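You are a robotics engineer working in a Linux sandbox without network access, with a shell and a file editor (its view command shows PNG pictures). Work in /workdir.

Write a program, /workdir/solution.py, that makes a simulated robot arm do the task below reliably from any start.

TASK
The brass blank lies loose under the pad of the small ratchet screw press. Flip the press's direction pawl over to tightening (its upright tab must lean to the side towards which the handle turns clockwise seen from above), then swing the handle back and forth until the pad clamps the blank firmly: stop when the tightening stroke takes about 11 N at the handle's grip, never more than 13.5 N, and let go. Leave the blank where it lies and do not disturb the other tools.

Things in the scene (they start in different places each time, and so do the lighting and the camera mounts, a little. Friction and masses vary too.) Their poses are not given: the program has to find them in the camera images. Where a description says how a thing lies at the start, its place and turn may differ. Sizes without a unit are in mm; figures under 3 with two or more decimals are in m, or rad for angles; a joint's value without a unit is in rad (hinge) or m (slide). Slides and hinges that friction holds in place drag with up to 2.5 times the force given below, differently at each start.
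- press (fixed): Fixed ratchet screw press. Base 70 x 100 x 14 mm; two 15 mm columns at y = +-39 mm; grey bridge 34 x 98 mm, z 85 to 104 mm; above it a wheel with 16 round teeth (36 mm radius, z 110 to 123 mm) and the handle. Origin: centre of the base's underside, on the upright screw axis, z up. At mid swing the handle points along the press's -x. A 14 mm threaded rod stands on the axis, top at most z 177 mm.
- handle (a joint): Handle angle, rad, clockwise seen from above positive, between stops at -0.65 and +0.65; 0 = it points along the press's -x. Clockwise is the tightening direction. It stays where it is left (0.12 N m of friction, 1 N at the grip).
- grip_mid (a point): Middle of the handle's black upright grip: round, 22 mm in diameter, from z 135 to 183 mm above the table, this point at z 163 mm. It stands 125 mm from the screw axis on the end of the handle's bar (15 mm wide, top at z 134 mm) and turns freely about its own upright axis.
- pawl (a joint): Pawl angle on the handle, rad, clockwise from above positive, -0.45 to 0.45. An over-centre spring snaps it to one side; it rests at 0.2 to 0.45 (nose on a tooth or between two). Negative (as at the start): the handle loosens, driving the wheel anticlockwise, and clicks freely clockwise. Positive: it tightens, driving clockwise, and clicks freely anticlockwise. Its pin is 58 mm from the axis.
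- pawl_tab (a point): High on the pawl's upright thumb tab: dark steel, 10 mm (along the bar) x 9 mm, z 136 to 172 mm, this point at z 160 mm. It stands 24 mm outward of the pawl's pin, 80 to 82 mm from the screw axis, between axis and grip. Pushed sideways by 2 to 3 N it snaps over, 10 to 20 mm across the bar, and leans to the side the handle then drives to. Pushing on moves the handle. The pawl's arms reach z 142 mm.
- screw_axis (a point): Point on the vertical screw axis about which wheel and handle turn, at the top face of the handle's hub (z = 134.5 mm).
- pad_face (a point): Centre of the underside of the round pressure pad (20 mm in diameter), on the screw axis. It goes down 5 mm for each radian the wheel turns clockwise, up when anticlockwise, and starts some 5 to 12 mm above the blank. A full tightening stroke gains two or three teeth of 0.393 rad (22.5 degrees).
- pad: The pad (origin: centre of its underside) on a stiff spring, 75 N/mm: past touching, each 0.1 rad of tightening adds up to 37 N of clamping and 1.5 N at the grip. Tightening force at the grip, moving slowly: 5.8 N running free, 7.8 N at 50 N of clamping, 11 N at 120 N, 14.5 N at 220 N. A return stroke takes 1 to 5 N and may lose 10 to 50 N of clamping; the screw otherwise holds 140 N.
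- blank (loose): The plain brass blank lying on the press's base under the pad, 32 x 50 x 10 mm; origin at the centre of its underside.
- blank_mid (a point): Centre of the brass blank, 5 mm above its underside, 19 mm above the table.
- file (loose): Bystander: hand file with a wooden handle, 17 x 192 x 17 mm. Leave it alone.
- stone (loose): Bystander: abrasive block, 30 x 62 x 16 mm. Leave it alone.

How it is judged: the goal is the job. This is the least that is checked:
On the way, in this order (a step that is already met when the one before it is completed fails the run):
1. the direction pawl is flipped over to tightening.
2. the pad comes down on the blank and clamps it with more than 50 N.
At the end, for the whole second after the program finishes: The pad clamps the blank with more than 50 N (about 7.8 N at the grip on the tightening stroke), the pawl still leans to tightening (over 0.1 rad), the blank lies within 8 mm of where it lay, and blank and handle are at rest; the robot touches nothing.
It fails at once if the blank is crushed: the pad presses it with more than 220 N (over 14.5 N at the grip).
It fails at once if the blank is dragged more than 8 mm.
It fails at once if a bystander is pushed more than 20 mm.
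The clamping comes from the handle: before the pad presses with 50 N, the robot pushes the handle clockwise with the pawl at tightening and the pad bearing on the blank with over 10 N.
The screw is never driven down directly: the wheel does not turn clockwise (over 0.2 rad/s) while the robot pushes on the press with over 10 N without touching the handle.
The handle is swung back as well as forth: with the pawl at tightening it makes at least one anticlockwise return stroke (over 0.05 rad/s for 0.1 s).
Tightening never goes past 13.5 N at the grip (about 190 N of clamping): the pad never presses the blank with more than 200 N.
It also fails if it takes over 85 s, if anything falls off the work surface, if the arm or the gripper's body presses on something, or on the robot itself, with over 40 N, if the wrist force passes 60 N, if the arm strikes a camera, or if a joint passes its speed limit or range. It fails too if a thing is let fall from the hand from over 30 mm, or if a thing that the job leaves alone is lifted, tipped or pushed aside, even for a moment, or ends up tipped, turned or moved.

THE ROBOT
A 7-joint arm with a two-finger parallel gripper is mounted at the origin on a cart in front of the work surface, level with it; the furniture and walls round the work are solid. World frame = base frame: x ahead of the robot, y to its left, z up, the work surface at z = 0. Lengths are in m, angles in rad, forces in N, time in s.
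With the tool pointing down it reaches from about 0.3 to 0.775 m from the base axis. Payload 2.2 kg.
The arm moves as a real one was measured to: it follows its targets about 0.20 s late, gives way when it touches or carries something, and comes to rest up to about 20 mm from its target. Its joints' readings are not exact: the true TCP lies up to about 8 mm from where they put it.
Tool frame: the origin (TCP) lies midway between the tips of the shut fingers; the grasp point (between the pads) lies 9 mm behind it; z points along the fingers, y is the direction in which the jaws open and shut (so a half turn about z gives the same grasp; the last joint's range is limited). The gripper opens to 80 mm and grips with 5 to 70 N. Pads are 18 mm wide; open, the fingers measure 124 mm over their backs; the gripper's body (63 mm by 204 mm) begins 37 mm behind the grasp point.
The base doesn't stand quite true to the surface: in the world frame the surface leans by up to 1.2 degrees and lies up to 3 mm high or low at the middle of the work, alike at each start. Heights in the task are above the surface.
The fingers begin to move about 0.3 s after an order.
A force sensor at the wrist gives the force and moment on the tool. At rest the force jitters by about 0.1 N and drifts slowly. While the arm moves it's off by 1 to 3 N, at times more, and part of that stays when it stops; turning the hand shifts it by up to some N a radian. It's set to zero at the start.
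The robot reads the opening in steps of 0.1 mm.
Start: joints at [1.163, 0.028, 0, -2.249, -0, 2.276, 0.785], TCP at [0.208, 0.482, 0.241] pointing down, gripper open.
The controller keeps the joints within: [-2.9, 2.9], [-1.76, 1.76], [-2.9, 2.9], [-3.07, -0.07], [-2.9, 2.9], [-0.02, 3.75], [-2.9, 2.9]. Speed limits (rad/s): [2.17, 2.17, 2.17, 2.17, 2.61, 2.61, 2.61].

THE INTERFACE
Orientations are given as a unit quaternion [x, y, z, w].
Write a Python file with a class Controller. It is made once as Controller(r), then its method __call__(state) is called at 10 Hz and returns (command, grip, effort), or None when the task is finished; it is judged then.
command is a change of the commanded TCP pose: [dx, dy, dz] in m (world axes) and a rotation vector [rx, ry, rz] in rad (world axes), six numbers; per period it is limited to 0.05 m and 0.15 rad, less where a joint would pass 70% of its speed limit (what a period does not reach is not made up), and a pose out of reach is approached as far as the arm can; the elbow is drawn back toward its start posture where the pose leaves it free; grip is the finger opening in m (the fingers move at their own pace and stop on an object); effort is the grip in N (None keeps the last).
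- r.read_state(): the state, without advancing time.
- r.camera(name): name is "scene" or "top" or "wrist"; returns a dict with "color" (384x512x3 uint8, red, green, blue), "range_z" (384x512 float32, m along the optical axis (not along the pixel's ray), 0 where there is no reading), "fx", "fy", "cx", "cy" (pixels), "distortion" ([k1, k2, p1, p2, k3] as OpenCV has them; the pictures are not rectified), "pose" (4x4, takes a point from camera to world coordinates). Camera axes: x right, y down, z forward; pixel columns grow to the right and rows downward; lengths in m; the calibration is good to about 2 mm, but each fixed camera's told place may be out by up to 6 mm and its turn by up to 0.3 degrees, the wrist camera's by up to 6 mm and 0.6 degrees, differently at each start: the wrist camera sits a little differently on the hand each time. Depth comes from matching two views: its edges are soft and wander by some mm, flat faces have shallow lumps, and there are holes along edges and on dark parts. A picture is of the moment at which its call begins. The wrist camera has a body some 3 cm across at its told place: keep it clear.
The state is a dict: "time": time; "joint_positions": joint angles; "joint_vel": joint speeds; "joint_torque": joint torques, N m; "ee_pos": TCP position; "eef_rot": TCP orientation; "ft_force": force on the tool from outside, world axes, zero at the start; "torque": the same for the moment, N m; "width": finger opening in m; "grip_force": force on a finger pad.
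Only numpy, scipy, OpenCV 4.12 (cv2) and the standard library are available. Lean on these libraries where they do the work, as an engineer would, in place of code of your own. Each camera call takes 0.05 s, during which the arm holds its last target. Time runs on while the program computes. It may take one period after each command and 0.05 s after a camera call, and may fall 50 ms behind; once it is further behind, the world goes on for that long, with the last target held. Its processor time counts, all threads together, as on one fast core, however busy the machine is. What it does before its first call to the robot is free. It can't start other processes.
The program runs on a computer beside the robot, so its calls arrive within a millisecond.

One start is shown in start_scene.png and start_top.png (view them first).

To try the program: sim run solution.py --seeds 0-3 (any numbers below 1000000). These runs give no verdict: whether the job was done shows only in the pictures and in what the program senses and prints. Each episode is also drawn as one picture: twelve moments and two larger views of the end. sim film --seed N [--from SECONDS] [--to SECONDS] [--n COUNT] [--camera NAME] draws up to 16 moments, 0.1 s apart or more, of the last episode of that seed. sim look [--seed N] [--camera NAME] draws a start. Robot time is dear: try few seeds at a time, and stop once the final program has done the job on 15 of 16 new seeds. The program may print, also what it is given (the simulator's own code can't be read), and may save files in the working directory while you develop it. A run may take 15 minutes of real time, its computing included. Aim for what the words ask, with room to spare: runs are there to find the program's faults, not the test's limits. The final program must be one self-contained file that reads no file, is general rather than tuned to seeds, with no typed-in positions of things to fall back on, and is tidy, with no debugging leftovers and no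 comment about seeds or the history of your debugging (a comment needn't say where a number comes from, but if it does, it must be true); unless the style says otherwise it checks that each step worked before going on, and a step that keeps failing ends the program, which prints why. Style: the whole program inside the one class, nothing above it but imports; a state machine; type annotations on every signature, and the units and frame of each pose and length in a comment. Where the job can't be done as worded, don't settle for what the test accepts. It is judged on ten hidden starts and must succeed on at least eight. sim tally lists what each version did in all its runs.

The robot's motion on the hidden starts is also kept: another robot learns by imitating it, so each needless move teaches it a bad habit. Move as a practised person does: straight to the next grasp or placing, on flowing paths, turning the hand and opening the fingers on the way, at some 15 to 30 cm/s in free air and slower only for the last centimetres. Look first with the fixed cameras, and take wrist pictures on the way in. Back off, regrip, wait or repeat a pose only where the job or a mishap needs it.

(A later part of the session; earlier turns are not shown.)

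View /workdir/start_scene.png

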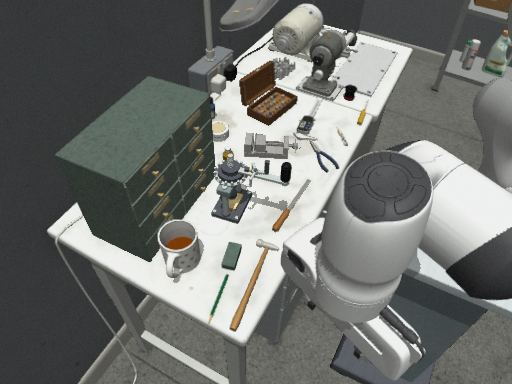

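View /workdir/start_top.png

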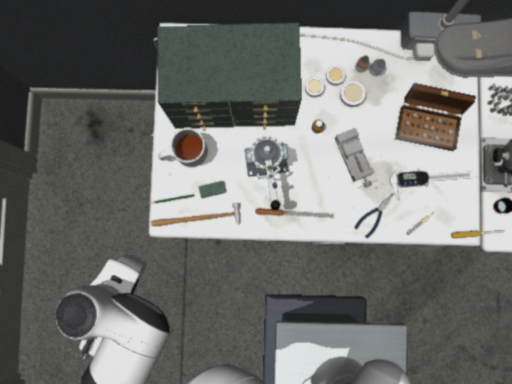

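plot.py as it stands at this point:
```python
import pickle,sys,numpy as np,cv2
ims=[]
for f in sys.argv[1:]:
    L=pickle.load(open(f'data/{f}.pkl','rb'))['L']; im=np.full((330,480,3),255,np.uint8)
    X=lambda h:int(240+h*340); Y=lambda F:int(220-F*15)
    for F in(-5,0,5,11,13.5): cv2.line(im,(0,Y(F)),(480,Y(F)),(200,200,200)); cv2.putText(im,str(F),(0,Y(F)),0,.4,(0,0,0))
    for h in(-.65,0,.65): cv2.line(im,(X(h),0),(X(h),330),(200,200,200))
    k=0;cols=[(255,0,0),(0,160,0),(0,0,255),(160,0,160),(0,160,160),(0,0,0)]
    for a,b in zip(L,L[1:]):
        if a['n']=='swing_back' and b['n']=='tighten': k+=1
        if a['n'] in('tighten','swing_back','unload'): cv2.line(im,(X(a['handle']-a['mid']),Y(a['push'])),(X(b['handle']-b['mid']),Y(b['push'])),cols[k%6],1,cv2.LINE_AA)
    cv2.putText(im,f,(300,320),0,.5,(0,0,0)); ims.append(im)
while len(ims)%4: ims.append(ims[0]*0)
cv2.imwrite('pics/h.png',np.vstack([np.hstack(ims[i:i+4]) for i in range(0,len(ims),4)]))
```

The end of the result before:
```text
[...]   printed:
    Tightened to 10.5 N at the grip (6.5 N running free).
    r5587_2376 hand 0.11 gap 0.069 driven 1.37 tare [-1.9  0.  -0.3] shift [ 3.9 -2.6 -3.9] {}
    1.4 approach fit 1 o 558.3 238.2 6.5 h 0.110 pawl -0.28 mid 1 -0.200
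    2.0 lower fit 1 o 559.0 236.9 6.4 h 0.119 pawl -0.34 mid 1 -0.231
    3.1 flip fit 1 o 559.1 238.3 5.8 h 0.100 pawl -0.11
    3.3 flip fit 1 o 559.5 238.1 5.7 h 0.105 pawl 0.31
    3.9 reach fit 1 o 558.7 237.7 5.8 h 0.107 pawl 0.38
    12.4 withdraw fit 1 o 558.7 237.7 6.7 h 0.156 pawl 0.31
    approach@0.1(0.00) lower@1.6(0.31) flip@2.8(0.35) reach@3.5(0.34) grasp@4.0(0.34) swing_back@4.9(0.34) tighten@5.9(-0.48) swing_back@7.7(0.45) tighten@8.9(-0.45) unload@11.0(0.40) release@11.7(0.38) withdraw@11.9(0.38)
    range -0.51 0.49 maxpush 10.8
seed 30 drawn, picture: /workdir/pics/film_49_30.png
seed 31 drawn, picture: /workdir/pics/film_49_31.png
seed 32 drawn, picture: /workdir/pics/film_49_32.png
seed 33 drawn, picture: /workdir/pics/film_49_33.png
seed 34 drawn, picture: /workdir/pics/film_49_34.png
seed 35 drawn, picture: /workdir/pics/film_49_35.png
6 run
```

```bash
cd /workdir; python3 plot.py r5320_1315 r5581_1208 r5400_1247 r5638_2286 r4958_1787 r5587_2376; cat solution.py
```

View /workdir/pics/h.png

```text
from collections import deque
from typing import Any, Callable

import cv2
import numpy as np
from scipy.optimize import least_squares
from scipy.spatial.transform import Rotation


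class Controller:
    """Flips the pawl of a ratchet screw press, then pumps its handle until the blank is clamped.

    States: look -> approach -> lower -> flip -> reach -> grasp -> tighten <-> swing_back,
    then tighten -> unload -> release -> withdraw.

    Units are m, rad, N and s. Positions are in the world frame unless a comment says otherwise.
    A "bearing" is a horizontal direction: rad, clockwise seen from above, 0 along the world's -x.
    A hand at bearing b has its jaws across a handle at bearing b and its camera toward the screw.
    """

    PERIOD = 0.1  # s
    UP = np.array([0.0, 0.0, 1.0])  # world unit vector

    # The press.
    GRIP_RADIUS = 0.125  # m, screw axis to grip
    TAB_RADIUS = 0.081  # m, screw axis to the pawl's tab
    TAB_ARM = 0.024  # m, the pawl's pin to its tab
    TAB_HALF_WIDTH = 0.0045  # m
    HANDLE_STOP = 0.65  # rad either side of mid swing
    TOOTH = 0.393  # rad
    PRESS_STIFFNESS = 15.0  # N at the grip for each rad of tightening once the pad touches

    # The hand.
    LEAN = 0.25  # rad, tipped back about the jaws' direction to draw the camera away from furniture
    HOVER_HEIGHT = 0.225  # m, TCP above the table: clears all of the press
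    PUSH_HEIGHT = 0.157  # m, TCP above the table: beside the tab, over the pawl's arms
    GRASP_HEIGHT = 0.160  # m, TCP above the table when holding the grip
    STRADDLE_WIDTH = 0.070  # m, opening that clears the grip while one finger pushes the tab
    RELEASE_WIDTH = 0.035  # m, opening that frees the grip without touching the tab
    GRIP_EFFORT = 40.0  # N
    CLEARANCE = 0.030  # m, wanted between the hand and tall things

    # The strokes.
    SWING = 0.52  # rad either side of mid swing: two teeth and the travel the pawl needs to drop in
    TARGET_FORCE = 11.0  # N at the grip
    RISE_RANGE = (3.7, 5.2)  # N over free running: what 11 N leaves for any handle friction
    DRIVING_FORCE = 4.3  # N at the grip: above this the pawl is driving the wheel
    ARM_STIFFNESS = 55.0  # N at the grip for each rad by which the path leads the handle
    MAX_STROKES = 9
    MAX_TRIES = 3  # at any one step
    MAX_FORCE = 35.0  # N on the wrist
    STATE_TIMEOUT = 10.0  # s

    def __init__(self, robot: Any) -> None:
        self.robot = robot
        self.sensed: dict[str, Any] = robot.read_state()
        self.state: Callable[[], None] | None = self.look
        self.entered = self.sensed["time"]  # s, when the present state began
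        self.failures: dict[str, int] = {}

        # What has been seen.
        self.origin = np.zeros(3)  # m, world: the screw axis at the table
        self.handle = 0.0  # bearing of the handle
        self.mid = 0.0  # bearing of the handle at mid swing
        self.pawl = 0.0  # rad on the handle, positive when tightening
        self.obstacles = np.zeros((0, 3))  # m, world: footprints of tall things, at z = 0
        self.camera_shift: np.ndarray | None = None  # m, tool frame: the wrist camera's mounting error
        self.seen_close = False

        # What is being commanded.
        self.path = self.sensed["ee_pos"].copy()  # m, world: where the TCP should go
        self.recent_path = deque([self.path] * 3, maxlen=3)  # the oldest is where it should be by now
        self.velocity = np.zeros(3)  # m/s, world, of the path
        self.trim = np.zeros(3)  # m, world: added to the path to make up for the arm's friction
        self.target = self.path.copy()  # m, world: the TCP target that the arm holds
        self.attitude = Rotation.from_quat(self.sensed["eef_rot"])  # tool to world, as commanded
        self.turn_step = 0.0  # rad per period
        self.hand = 0.0  # bearing of the hand
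        self.width = self.STRADDLE_WIDTH  # m, finger opening

        # The strokes.
        self.tare = np.zeros(3)  # N, world: the sensor's reading with nothing touched
        self.centre = np.zeros(3)  # m, world: centre of the circle that the TCP follows
        self.drive = 0.0  # bearing of the path on that circle; it leads the handle
        self.rate = 0.0  # rad/s of self.drive
        self.give = np.zeros(2)  # m, outward and up: the path's yielding from that circle
        self.pushes: deque[float] = deque([0.0], maxlen=3)  # N, latest clockwise forces on the grip
        self.free_pushes: list[float] = []  # N, the same while the pad is still in the air
        self.driven = 0.0  # rad through which the wheel has been driven
        self.rise_start = 0.0  # bearing at which the force was last near free running
        self.back_to = 0.0  # bearing at which the return stroke is to end
        self.strokes = 0

    def __call__(self, state: dict[str, Any]) -> tuple[np.ndarray, float, float] | None:
        """Run one period of the present state; return the TCP's step, the opening and the effort."""
        self.sensed = state
        if np.linalg.norm(self.force()) > self.MAX_FORCE:
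            self.give_up("the hand met an unexpected force")
        elif self.state is not None and self.elapsed() > self.STATE_TIMEOUT:
            self.give_up(f"the step '{self.state.__name__}' did not finish in time")
        if self.state is not None:
            self.state()
        if self.state is None:
            return None
        self.recent_path.append(self.path)
        step = self.path + self.trim - self.target
        self.target = self.target + step
        return np.append(step, self.turn()), self.width, self.GRIP_EFFORT

    # ------------------------------------------------------------------ states

    def look(self) -> None:
        """Find the press with the top camera."""
        if not self.find_press(self.robot.camera("top")):
            self.retry(self.look, "the top camera does not show the press")
            return
        self.mid = self.handle
        self.choose_hand_bearing(swing=0.0)
        self.enter(self.approach)

    def approach(self) -> None:
        """Cross to above the tab, measuring the press with the wrist camera on arriving."""
        if self.glide(self.beside_tab(self.HOVER_HEIGHT), 0.28) > 0.015 or self.turn_step > 0.04:
            return
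        points = self.wrist_cloud()
        if not (self.fit_handle(points) and self.fit_bridge(points)):
            if self.elapsed() > self.STATE_TIMEOUT / 2:
                self.give_up("the wrist camera does not show the press")
        elif self.choose_hand_bearing(self.SWING) < 0:
            self.give_up("there is no room for the hand between the press and the furniture")
        else:
            self.seen_close = False
            self.enter(self.lower)

    def lower(self) -> None:
        """Come down with one finger on the anticlockwise side of the tab, looking again on the way."""
        tcp = self.sensed["ee_pos"]
        if not self.seen_close and tcp[2] - self.origin[2] < 0.210:
            points = self.wrist_cloud()
            self.seen_close = self.fit_handle(points) and self.fit_bridge(points)
        goal = self.beside_tab(self.PUSH_HEIGHT)
        astray = np.linalg.norm((goal - tcp)[:2])
        self.glide(goal + self.UP * np.clip(4 * (astray - 0.006), 0, 0.045), 0.15)
        if tcp[2] - goal[2] < 0.006 and astray < 0.006:
            self.enter(self.flip)
        elif tcp[2] - goal[2] > 0.006 and self.force()[2] > 10.0:
            self.retry(self.approach, "a finger keeps landing on the press")

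    def flip(self) -> None:
        """Push the tab across the bar, following the handle if it slides, until it is seen to be over."""
        before = self.handle
        finger = self.sensed["ee_pos"] - self.STRADDLE_WIDTH / 2 * self.clockwise(self.hand)
        if self.local(finger - self.origin, self.handle)[1] > -0.008:
            if self.fit_handle(self.wrist_cloud()) and self.pawl > 0.1:
                self.enter(self.reach)
                self.reach()
                return
        if self.handle - before > 0.03 and self.choose_hand_bearing(self.SWING) < 0:
            self.give_up("the handle has slid too near the furniture for the hand to follow")
            return
        # A brisk push that drags outward turns the pawl more, and the handle less, than a square one.
        self.glide(self.finger_at(0.006, 0.006, self.PUSH_HEIGHT), 0.10)
        if self.elapsed() > 6.0 or self.force() @ self.clockwise(self.handle) < -8.0:
            self.retry(self.back_off, "the pawl does not flip")

    def back_off(self) -> None:
        """After a mishap, rise clear of the press and start again from above it."""
        if self.rise() < 0.005:
            self.width = self.STRADDLE_WIDTH
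            self.enter(self.approach)

    def reach(self) -> None:
        """Centre the open jaws on the bar and slide them out along it to the grip."""
        goal = self.at_grip()
        _, aside, _ = self.local(self.path - goal, self.handle)
        short = np.clip(2 * abs(aside), 0, 0.032)  # m, stay inside the grip until centred
        self.glide(goal - short * self.outward(self.handle), 0.15)
        if np.linalg.norm(self.path - goal) < 0.010:
            if self.fit_handle(self.wrist_cloud()) and self.pawl < 0:
                self.retry(self.back_off, "the pawl does not stay at tightening")
                return
            self.width = 0.0
            self.enter(self.grasp)

    def grasp(self) -> None:
        """Shut the fingers on the grip and check that it is between them."""
        opening = self.sensed["width"]
        if opening > 0.036:
            self.glide(self.at_grip(), 0.08)
            self.tare = 0.5 * (self.tare + self.sensed["ft_force"])
        elif opening < 0.018:
            self.width = self.RELEASE_WIDTH
            self.retry(self.back_off, "the fingers miss the grip")
        elif opening < 0.024 and self.sensed["grip_force"] > self.GRIP_EFFORT / 4:
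            self.centre = self.sensed["ee_pos"] - self.GRIP_RADIUS * self.outward(self.handle)
            self.path, self.trim = (self.target + self.sensed["ee_pos"]) / 2, np.zeros(3)
            self.drive = float(self.bearing_of(self.path - self.centre))
            self.give = self.local(self.path - self.centre, self.drive)[::2] - (self.GRIP_RADIUS, 0)
            self.rate, self.velocity, self.rise_start = 0.0, np.zeros(3), self.handle
            self.back_to = self.mid - self.SWING
            room = self.mid + self.SWING - self.handle
            self.enter(self.tighten if room > 0.3 else self.swing_back)

    def tighten(self) -> None:
        """Swing clockwise, ever slower as the force nears its target, to that force or the stroke's end."""
        before = self.handle
        if not self.follow_handle():
            return
        push = float(np.mean(self.pushes))
        if min(self.pushes) > self.DRIVING_FORCE:
            self.driven += self.handle - before
            if self.driven < 0.8:  # rad; the pad starts at least this far from the blank
                self.free_pushes.append(self.pushes[-1])
        free = float(np.median(self.free_pushes)) if len(self.free_pushes) > 3 else 6.5  # N
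        wanted = free + float(np.clip(self.TARGET_FORCE - free, *self.RISE_RANGE))
        if push < free + 1.5:
            self.rise_start = self.handle
        # The arm trails its path, so the handle runs on a little once the path stops.
        run_on = self.drive - self.handle - push / self.ARM_STIFFNESS  # rad
        settled = push + self.PRESS_STIFFNESS * run_on / (1 + self.PRESS_STIFFNESS / self.ARM_STIFFNESS)
        creeping = abs(self.handle - before) < 0.2 * self.PERIOD  # only then is the force read well
        nearly_tight = push > free + 2.0  # worth a little more swing, to save a stroke
        room = self.mid + self.SWING + 0.04 * nearly_tight - self.handle - run_on  # rad

        rate = 0.0
        if push >= wanted - 0.6 and creeping:
            if self.handle > self.mid + 0.35 and self.handle - self.rise_start < 0.05:
                self.mid = self.handle - self.HANDLE_STOP  # too sudden for the pad's spring
                self.back_to = self.mid - self.SWING
                self.retry(self.swing_back, "the handle keeps meeting its stop")
            else:
                print(f"Tightened to {push:.1f} N at the grip ({free:.1f} N running free).")
                self.enter(self.unload)
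        elif room > 0.01 or (nearly_tight and not creeping):
            rate = float(np.clip(0.6 * (wanted - 0.4 - settled), 0.12 * creeping, 0.75))
        elif self.strokes < self.MAX_STROKES:
            self.strokes += 1
            self.back_to = self.mid - self.SWING + self.TOOTH * nearly_tight  # one tooth will finish it
            self.enter(self.swing_back)
        else:
            self.give_up("the pad does not tighten on the blank")
        self.swing(min(rate, max(room, 0.0) / self.PERIOD))

    def swing_back(self) -> None:
        """Swing anticlockwise, the pawl clicking over the teeth."""
        if not self.follow_handle():
            return
        room = max(self.drive - self.back_to + 3.0 / self.ARM_STIFFNESS, 0.0)  # rad; it takes some 3 N
        if max(self.pushes) < -9.0:
            self.retry(self.tighten, "the handle does not swing back freely")
        elif room < 0.01:
            self.enter(self.tighten)
        self.swing(-min(1.2, np.sqrt(6.0 * room), room / self.PERIOD))

    def unload(self) -> None:
        """Take the push off the grip without swinging back, so that the arm does not spring on letting go."""
        if not self.follow_handle():
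            return
        lead = self.drive - self.handle
        self.swing(-min(0.6, max(lead, 0.0) / self.PERIOD))
        if lead < 0.10:
            self.width = self.RELEASE_WIDTH
        if lead < 0.005:
            self.enter(self.release)

    def release(self) -> None:
        """Wait for the fingers to come off the grip."""
        if self.sensed["width"] > self.RELEASE_WIDTH - 0.006:
            self.recent_path.extend([self.path] * 3)
            self.enter(self.withdraw)
            self.rise()

    def withdraw(self) -> None:
        """Rise clear of the press and check that the pawl has stayed at tightening."""
        self.rise()
        if self.sensed["ee_pos"][2] - self.origin[2] < self.HOVER_HEIGHT - 0.012:
            return
        if self.fit_handle(self.wrist_cloud()) and self.pawl < 0:
            self.give_up("the blank is clamped, but the pawl has been knocked back")
        else:
            self.enter(None)

    def enter(self, state: Callable[[], None] | None) -> None:
        """Change state; None ends the program."""
        self.state, self.entered = state, self.sensed["time"]

    def elapsed(self) -> float:
        """Time (s) spent in the present state."""
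        return self.sensed["time"] - self.entered

    def retry(self, state: Callable[[], None], problem: str) -> None:
        """Recover through a state, unless this problem keeps coming back."""
< truncated lines 293-310 >
...d: float) -> float:
        """Advance the path toward a goal (m, world) at up to speed m/s; return the distance left."""
        if np.linalg.norm(self.velocity) < 0.16:
            error = np.clip(self.recent_path[0] - self.sensed["ee_pos"], -0.005, 0.005)
            self.trim = np.clip(self.trim + 0.25 * error, -0.015, 0.015)
        offset = goal - self.path
        distance = max(float(np.linalg.norm(offset)), 1e-9)
        speed = min(speed, np.sqrt(0.8 * distance), 0.7 * distance / self.PERIOD)
        change = offset / distance * speed - self.velocity
        most = 0.9 * self.PERIOD  # m/s per period
        self.velocity = self.velocity + change * most / max(np.linalg.norm(change), most)
        self.path = self.path + self.velocity * self.PERIOD
        return float(np.linalg.norm(goal - self.path))

    def rise(self) -> float:
        """Advance the path straight up to the hover height; return the distance (m) left."""
        return self.glide(np.append(self.path[:2], self.origin[2] + self.HOVER_HEIGHT), 0.2)

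    def turn(self) -> np.ndarray:
        """This period's turn (rotation vector, world) toward the hand's working attitude."""
        if self.state == self.look:
            return np.zeros(3)
        goal = Rotation.from_euler("xyz", [np.pi, -self.LEAN, -self.hand])
        left = (goal * self.attitude.inv()).as_rotvec()
        angle = max(float(np.linalg.norm(left)), 1e-9)
        self.turn_step = min(0.5 * angle, 0.35 * np.sqrt(angle), self.turn_step + 0.04, 0.13)
        step = left / angle * self.turn_step
        self.attitude = Rotation.from_rotvec(step) * self.attitude
        return step

    def follow_handle(self) -> bool:
        """Read the held handle's bearing and the push on it; False if the grip has been lost."""
        self.handle = float(self.bearing_of(self.sensed["ee_pos"] - self.centre))
        self.pushes.append(float(-self.force() @ self.clockwise(self.handle)))
        if self.sensed["width"] > 0.015:
            return True
        self.width = self.RELEASE_WIDTH
        self.retry(self.back_off, "the grip keeps slipping from the fingers")
        return False

    def swing(self, rate: float) -> None:
        """Advance the path round the screw at rate rad/s, yielding to radial and vertical forces."""
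        self.rate += float(np.clip(rate - self.rate, -0.7, 0.7))
        self.drive += self.rate * self.PERIOD
        yielding = 0.00005 * self.local(self.force(), self.handle)[::2]  # m per N and period
        self.give = np.clip(self.give + yielding, -0.015, 0.015)
        self.path = (self.centre + (self.GRIP_RADIUS + self.give[0]) * self.outward(self.drive)
                     + self.give[1] * self.UP)

    def finger_at(self, out: float, aside: float, height: float) -> np.ndarray:
        """TCP (m, world) with the pushing pad out m beyond the tab and aside m clockwise of the bar."""
        return (self.origin + (self.TAB_RADIUS + out) * self.outward(self.handle) + height * self.UP
                + aside * self.clockwise(self.handle)
                + self.STRADDLE_WIDTH / 2 * self.clockwise(self.hand))

    def beside_tab(self, height: float) -> np.ndarray:
        """TCP (m, world) from which the tab is pushed: the pad clears it wherever it leans."""
        return self.finger_at(-0.005, -0.024 - 0.006 * abs(np.sin(self.handle - self.hand)), height)

    def at_grip(self) -> np.ndarray:
        """TCP (m, world) that centres the leaning pads on the grip."""
        return (self.origin + self.GRIP_RADIUS * self.outward(self.handle)
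                + self.GRASP_HEIGHT * self.UP - 0.002 * self.outward(self.hand))

    def choose_hand_bearing(self, swing: float) -> float:
        """Square the hand to the handle as nearly as tall things allow; return the gap (m) to them.

        The gap is the least while pushing the tab and while swinging swing rad either side of mid.
        """
        grips = [self.origin + self.GRIP_RADIUS * self.outward(self.mid + side * swing)
                 for side in (-1, 0, 1)]
        pad = (self.origin + self.TAB_RADIUS * self.outward(self.handle)
               + 0.012 * self.clockwise(self.handle))
        turns = np.linspace(-0.8, 0.8, 17)  # rad off square
        gaps = np.zeros_like(turns)
        for i, bearing in enumerate(self.handle + turns):
            tcps = np.array(grips + [pad + self.STRADDLE_WIDTH / 2 * self.clockwise(bearing)])
            around = self.local((self.obstacles - tcps[:, None]).reshape(-1, 3), bearing)[:, :2]
            gaps[i] = min(self.box(around, (0.012, 0), (0.032, 0.102)).min(initial=1.0),  # leaning body
                          self.box(around, (-0.045, 0), (0.020, 0.025)).min(initial=1.0))  # camera
        best = np.argmin(np.abs(turns) + 50 * np.maximum(self.CLEARANCE - gaps, 0))
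        self.hand = float(self.handle + turns[best])
        return float(gaps[best])

    # ---------------------------------------------------------------- geometry

    @staticmethod
    def outward(bearing: float) -> np.ndarray:
        """World unit vector along a bearing."""
        return np.array([-np.cos(bearing), np.sin(bearing), 0.0])

    @staticmethod
    def clockwise(bearing: float) -> np.ndarray:
        """World unit vector in which the end of a handle with this bearing moves when tightening."""
        return np.array([np.sin(bearing), np.cos(bearing), 0.0])

    @staticmethod
    def bearing_of(offset: np.ndarray) -> np.ndarray:
        """Bearing of one world vector, or of each row of several."""
        return np.arctan2(offset[..., 1], -offset[..., 0])

    def local(self, offsets: np.ndarray, bearing: float) -> np.ndarray:
        """World vectors (N x 3, m) as (outward, clockwise, up) components for a bearing."""
        return offsets @ np.array([self.outward(bearing), self.clockwise(bearing), [0, 0, 1]]).T

    # -------------------------------------------------------------- perception

    @staticmethod
    def point_cloud(picture: dict[str, Any], stride: int, max_step: float) -> np.ndarray:
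        """World points (N x 3, m) of a picture, less those where depth jumps by over max_step m."""
        depth = picture["range_z"]
        jump = cv2.morphologyEx(np.where(depth > 0, depth, cv2.dilate(depth, None)),
                                cv2.MORPH_GRADIENT, None)
        rows, cols = np.nonzero(((depth > 0) & (jump < max_step))[::stride, ::stride])
        rows, cols = rows * stride, cols * stride
        matrix = np.array([[picture["fx"], 0, picture["cx"]],
                           [0, picture["fy"], picture["cy"]], [0, 0, 1]])
        pixels = np.column_stack([cols, rows]).astype(np.float32)[:, None]
        rays = cv2.undistortPoints(pixels, matrix, picture["distortion"])[:, 0]
        points = np.column_stack([rays, np.ones(len(rays))]) * depth[rows, cols, None]
        return points @ picture["pose"][:3, :3].T + picture["pose"][:3, 3]

    def find_press(self, picture: dict[str, Any]) -> bool:
        """From the top camera: the screw axis, the handle's bearing and whatever stands tall nearby."""
        cell, size = 0.004, 400  # m per cell and cells a side of a map centred on the robot's base
        points = self.point_cloud(picture, 1, np.inf)
        reach = np.linalg.norm(points[:, :2], axis=1)
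        points = points[(reach > 0.25) & (reach < cell * size / 2) & (points[:, 0] > 0)]
        points[:, 2] -= np.median(points[np.abs(points[:, 2]) < 0.025, 2])
        index = (points[:, :2] / cell + size / 2).astype(int)
        height = np.zeros((size, size), np.float32)
        np.maximum.at(height, tuple(index.T), points[:, 2].astype(np.float32))

        # The wheel is a disc at a known height with little else as high round it.
        radius = cell * np.hypot(*np.mgrid[-20:21, -20:21])
        disc, ring = radius < 0.032, (radius > 0.055) & (radius < 0.075)
        level = ((height > 0.10) & (height < 0.18)).astype(np.float32)
        raised = (height > 0.09).astype(np.float32)
        score = (cv2.filter2D(level, -1, disc / disc.sum())
                 - cv2.filter2D(raised, -1, ring / ring.sum()))
        if score.max() < 0.5:
            return False
        best = np.argwhere(score > score.max() - 0.05)
        peak = np.unravel_index(score.argmax(), score.shape)
        best = best[np.linalg.norm(best - peak, axis=1) < 8]
        self.origin = np.append((best.mean(axis=0) + 0.5 - size / 2) * cell, 0.0)

        # The handle is what reaches out from the wheel at that height, clear of anything tall.
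        tall = height > 0.205
        beside_tall = cv2.dilate(tall.astype(np.uint8), np.ones((11, 11)))[tuple(index.T)] > 0
        offsets = points - self.origin
        distance = np.linalg.norm(offsets[:, :2], axis=1)
        bar = offsets[(distance > 0.07) & (distance < 0.14) & (offsets[:, 2] > 0.10) & ~beside_tall]
        if len(bar) < 10:
            return False
        self.handle = float(np.median(self.bearing_of(bar)))
        outline = cv2.morphologyEx(tall.astype(np.uint8), cv2.MORPH_GRADIENT, None) & tall
        cells = (np.argwhere(outline) + 0.5 - size / 2) * cell
        cells = cells[np.linalg.norm(cells - self.origin[:2], axis=1) < 0.22]
        self.obstacles = np.column_stack([cells, np.zeros(len(cells))])
        return True

    def wrist_cloud(self) -> np.ndarray:
        """World points (N x 3, m) from the wrist camera, less those on the hand."""
        state = self.robot.read_state()
        points = self.point_cloud(self.robot.camera("wrist"), 2, 0.008)
        tool = Rotation.from_quat(state["eef_rot"])
        seen = tool.apply(points - state["ee_pos"], inverse=True)  # m, tool frame
        if self.camera_shift is None:
            self.camera_shift = self.mounting_error(seen, state["width"])
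        seen += self.camera_shift
        on_hand = (seen[:, 2] < -0.040) | ((seen[:, 2] < 0.004) & (np.abs(seen[:, 0]) < 0.014)
                                           & (np.abs(seen[:, 1]) > state["width"] / 2 - 0.002))
        return points[~on_hand] + tool.apply(self.camera_shift)

    @staticmethod
    def mounting_error(seen: np.ndarray, opening: float) -> np.ndarray:
        """Shift (m, tool frame) that puts the pads, among points seen in that frame, where they are."""
        pad = 0.018  # m, a pad's width and length
        face = seen[(np.abs(seen[:, 0] - pad / 2) < 0.009) & (np.abs(seen[:, 2] + 0.013) < 0.016)
                    & (np.abs(seen[:, 1]) < opening / 2 + 0.025)]
        low = face[np.abs(face[:, 2] + 0.010) < 0.004]
        left, right = low[low[:, 1] < 0, 1], low[low[:, 1] > 0, 1]
        if min(len(left), len(right)) < 10:
            return np.zeros(3)
        middle = (np.percentile(left, 95) + np.percentile(right, 5)) / 2
        inner = face[np.abs(face[:, 1] - middle) < opening / 2 + 0.004]  # standing proud of the fingers
        if len(inner) < 10:
            return np.zeros(3)
        shift = [pad / 2 - np.median(low[:, 0]), -middle, -pad - np.percentile(inner[:, 2], 3)]
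        return np.clip(shift, -0.007, 0.007)

    @staticmethod
    def box(points: np.ndarray, centre: tuple[float, ...], half: tuple[float, ...]) -> np.ndarray:
        """Signed distance (m) of points from a box whose edges lie along their axes."""
        excess = np.abs(points - centre) - half
        return np.linalg.norm(np.maximum(excess, 0), axis=1) + np.minimum(excess.max(axis=1), 0)

    def post(self, points: np.ndarray, radius: float, bottom: float, top: float) -> np.ndarray:
        """Signed distance (m) of points from an upright cylinder about their origin."""
        section = np.column_stack([np.hypot(points[:, 0], points[:, 1]), points[:, 2]])
        return self.box(section, (0, (bottom + top) / 2), (radius, (top - bottom) / 2))

    def fit_handle(self, points: np.ndarray) -> bool:
        """Refine the press's origin and the handle's bearing, and read the pawl's angle."""
        def misfit(pose: np.ndarray, wheel: np.ndarray, end: np.ndarray) -> np.ndarray:
            """Distances (m) of world points from the press at pose (origin in m, handle's bearing)."""
            centred = wheel - pose[:3]
            discs = np.minimum(self.post(centred, 0.029, 0.110, 0.122),  # the wheel inside its teeth
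                               self.post(centred, 0.0195, 0.110, 0.1345))  # the hub
            rod = np.maximum(np.hypot(centred[:, 0], centred[:, 1]) - 0.005, 0)  # of any height
            along = self.local(end - pose[:3], pose[3]) - (self.GRIP_RADIUS, 0, 0)
            bar = self.box(along, (-0.02, 0, 0.1275), (0.025, 0.0065, 0.004))
            grip = self.post(along, 0.011, 0.130, 0.183)
            return np.append(np.minimum(discs, rod), np.minimum(bar, grip))

        pose = np.append(self.origin, self.handle)
        for slack, scale in ((0.012, 0.003), (0.0, 0.001)):  # m
            seen = self.local(points - pose[:3], pose[3])
            distance = np.hypot(seen[:, 0], seen[:, 1])
            wheel = points[(distance < 0.030 + slack) & (np.abs(seen[:, 2] - 0.145) < 0.033)]
            end = points[(distance > 0.098) & (distance < 0.140 + slack) & (seen[:, 0] > 0)
                         & (np.abs(seen[:, 1]) < 0.015 + 2 * slack) & (np.abs(seen[:, 2] - 0.158) < 0.034)]
            if len(wheel) < 100 or len(end) < 30:
                return False
            wheel, end = wheel[::len(wheel) // 500 + 1], end[::len(end) // 300 + 1]
            fit = least_squares(misfit, pose, args=(wheel, end), loss="soft_l1", f_scale=scale,
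                                x_scale=[1, 1, 1, 10], max_nfev=15, ftol=1e-4)
            pose = fit.x
        seen = self.local(points - pose[:3], pose[3])
        tab = seen[self.box(seen, (0.081, 0, 0.165), (0.010, 0.018, 0.012)) < 0]
        if np.median(np.abs(fit.fun)) > 0.0015 or len(tab) < 5:
            return False
        self.origin, self.handle = pose[:3], float(pose[3])
        # The tab's clockwise edge is the one that the pushing finger does not hide.
        lean = np.percentile(tab[:, 1], 95) - self.TAB_HALF_WIDTH  # m, clockwise of the bar's middle
        self.pawl = float(np.arcsin(np.clip(lean / self.TAB_ARM, -1, 1)))
        return True

    def fit_bridge(self, points: np.ndarray) -> bool:
        """Find the bearing of mid swing from the bridge's ends, which show beyond the wheel."""
        offsets = points - self.origin
        distance = np.hypot(offsets[:, 0], offsets[:, 1])
        ends = offsets[(distance > 0.041) & (distance < 0.053) & (np.abs(offsets[:, 2] - 0.103) < 0.005)]
        if len(ends) < 20:
            return False
        bearings = self.handle + np.linspace(-self.HANDLE_STOP, self.HANDLE_STOP, 131)
        across = np.abs(ends @ np.array([self.outward(b) for b in bearings]).T)
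        cost = np.clip(across - 0.014, 0, 0.008).mean(axis=0)  # the bridge is 17 mm to each side
        if cost.min() > 0.003:
            return False
        self.mid = float(bearings[cost.argmin()])
        return True
```

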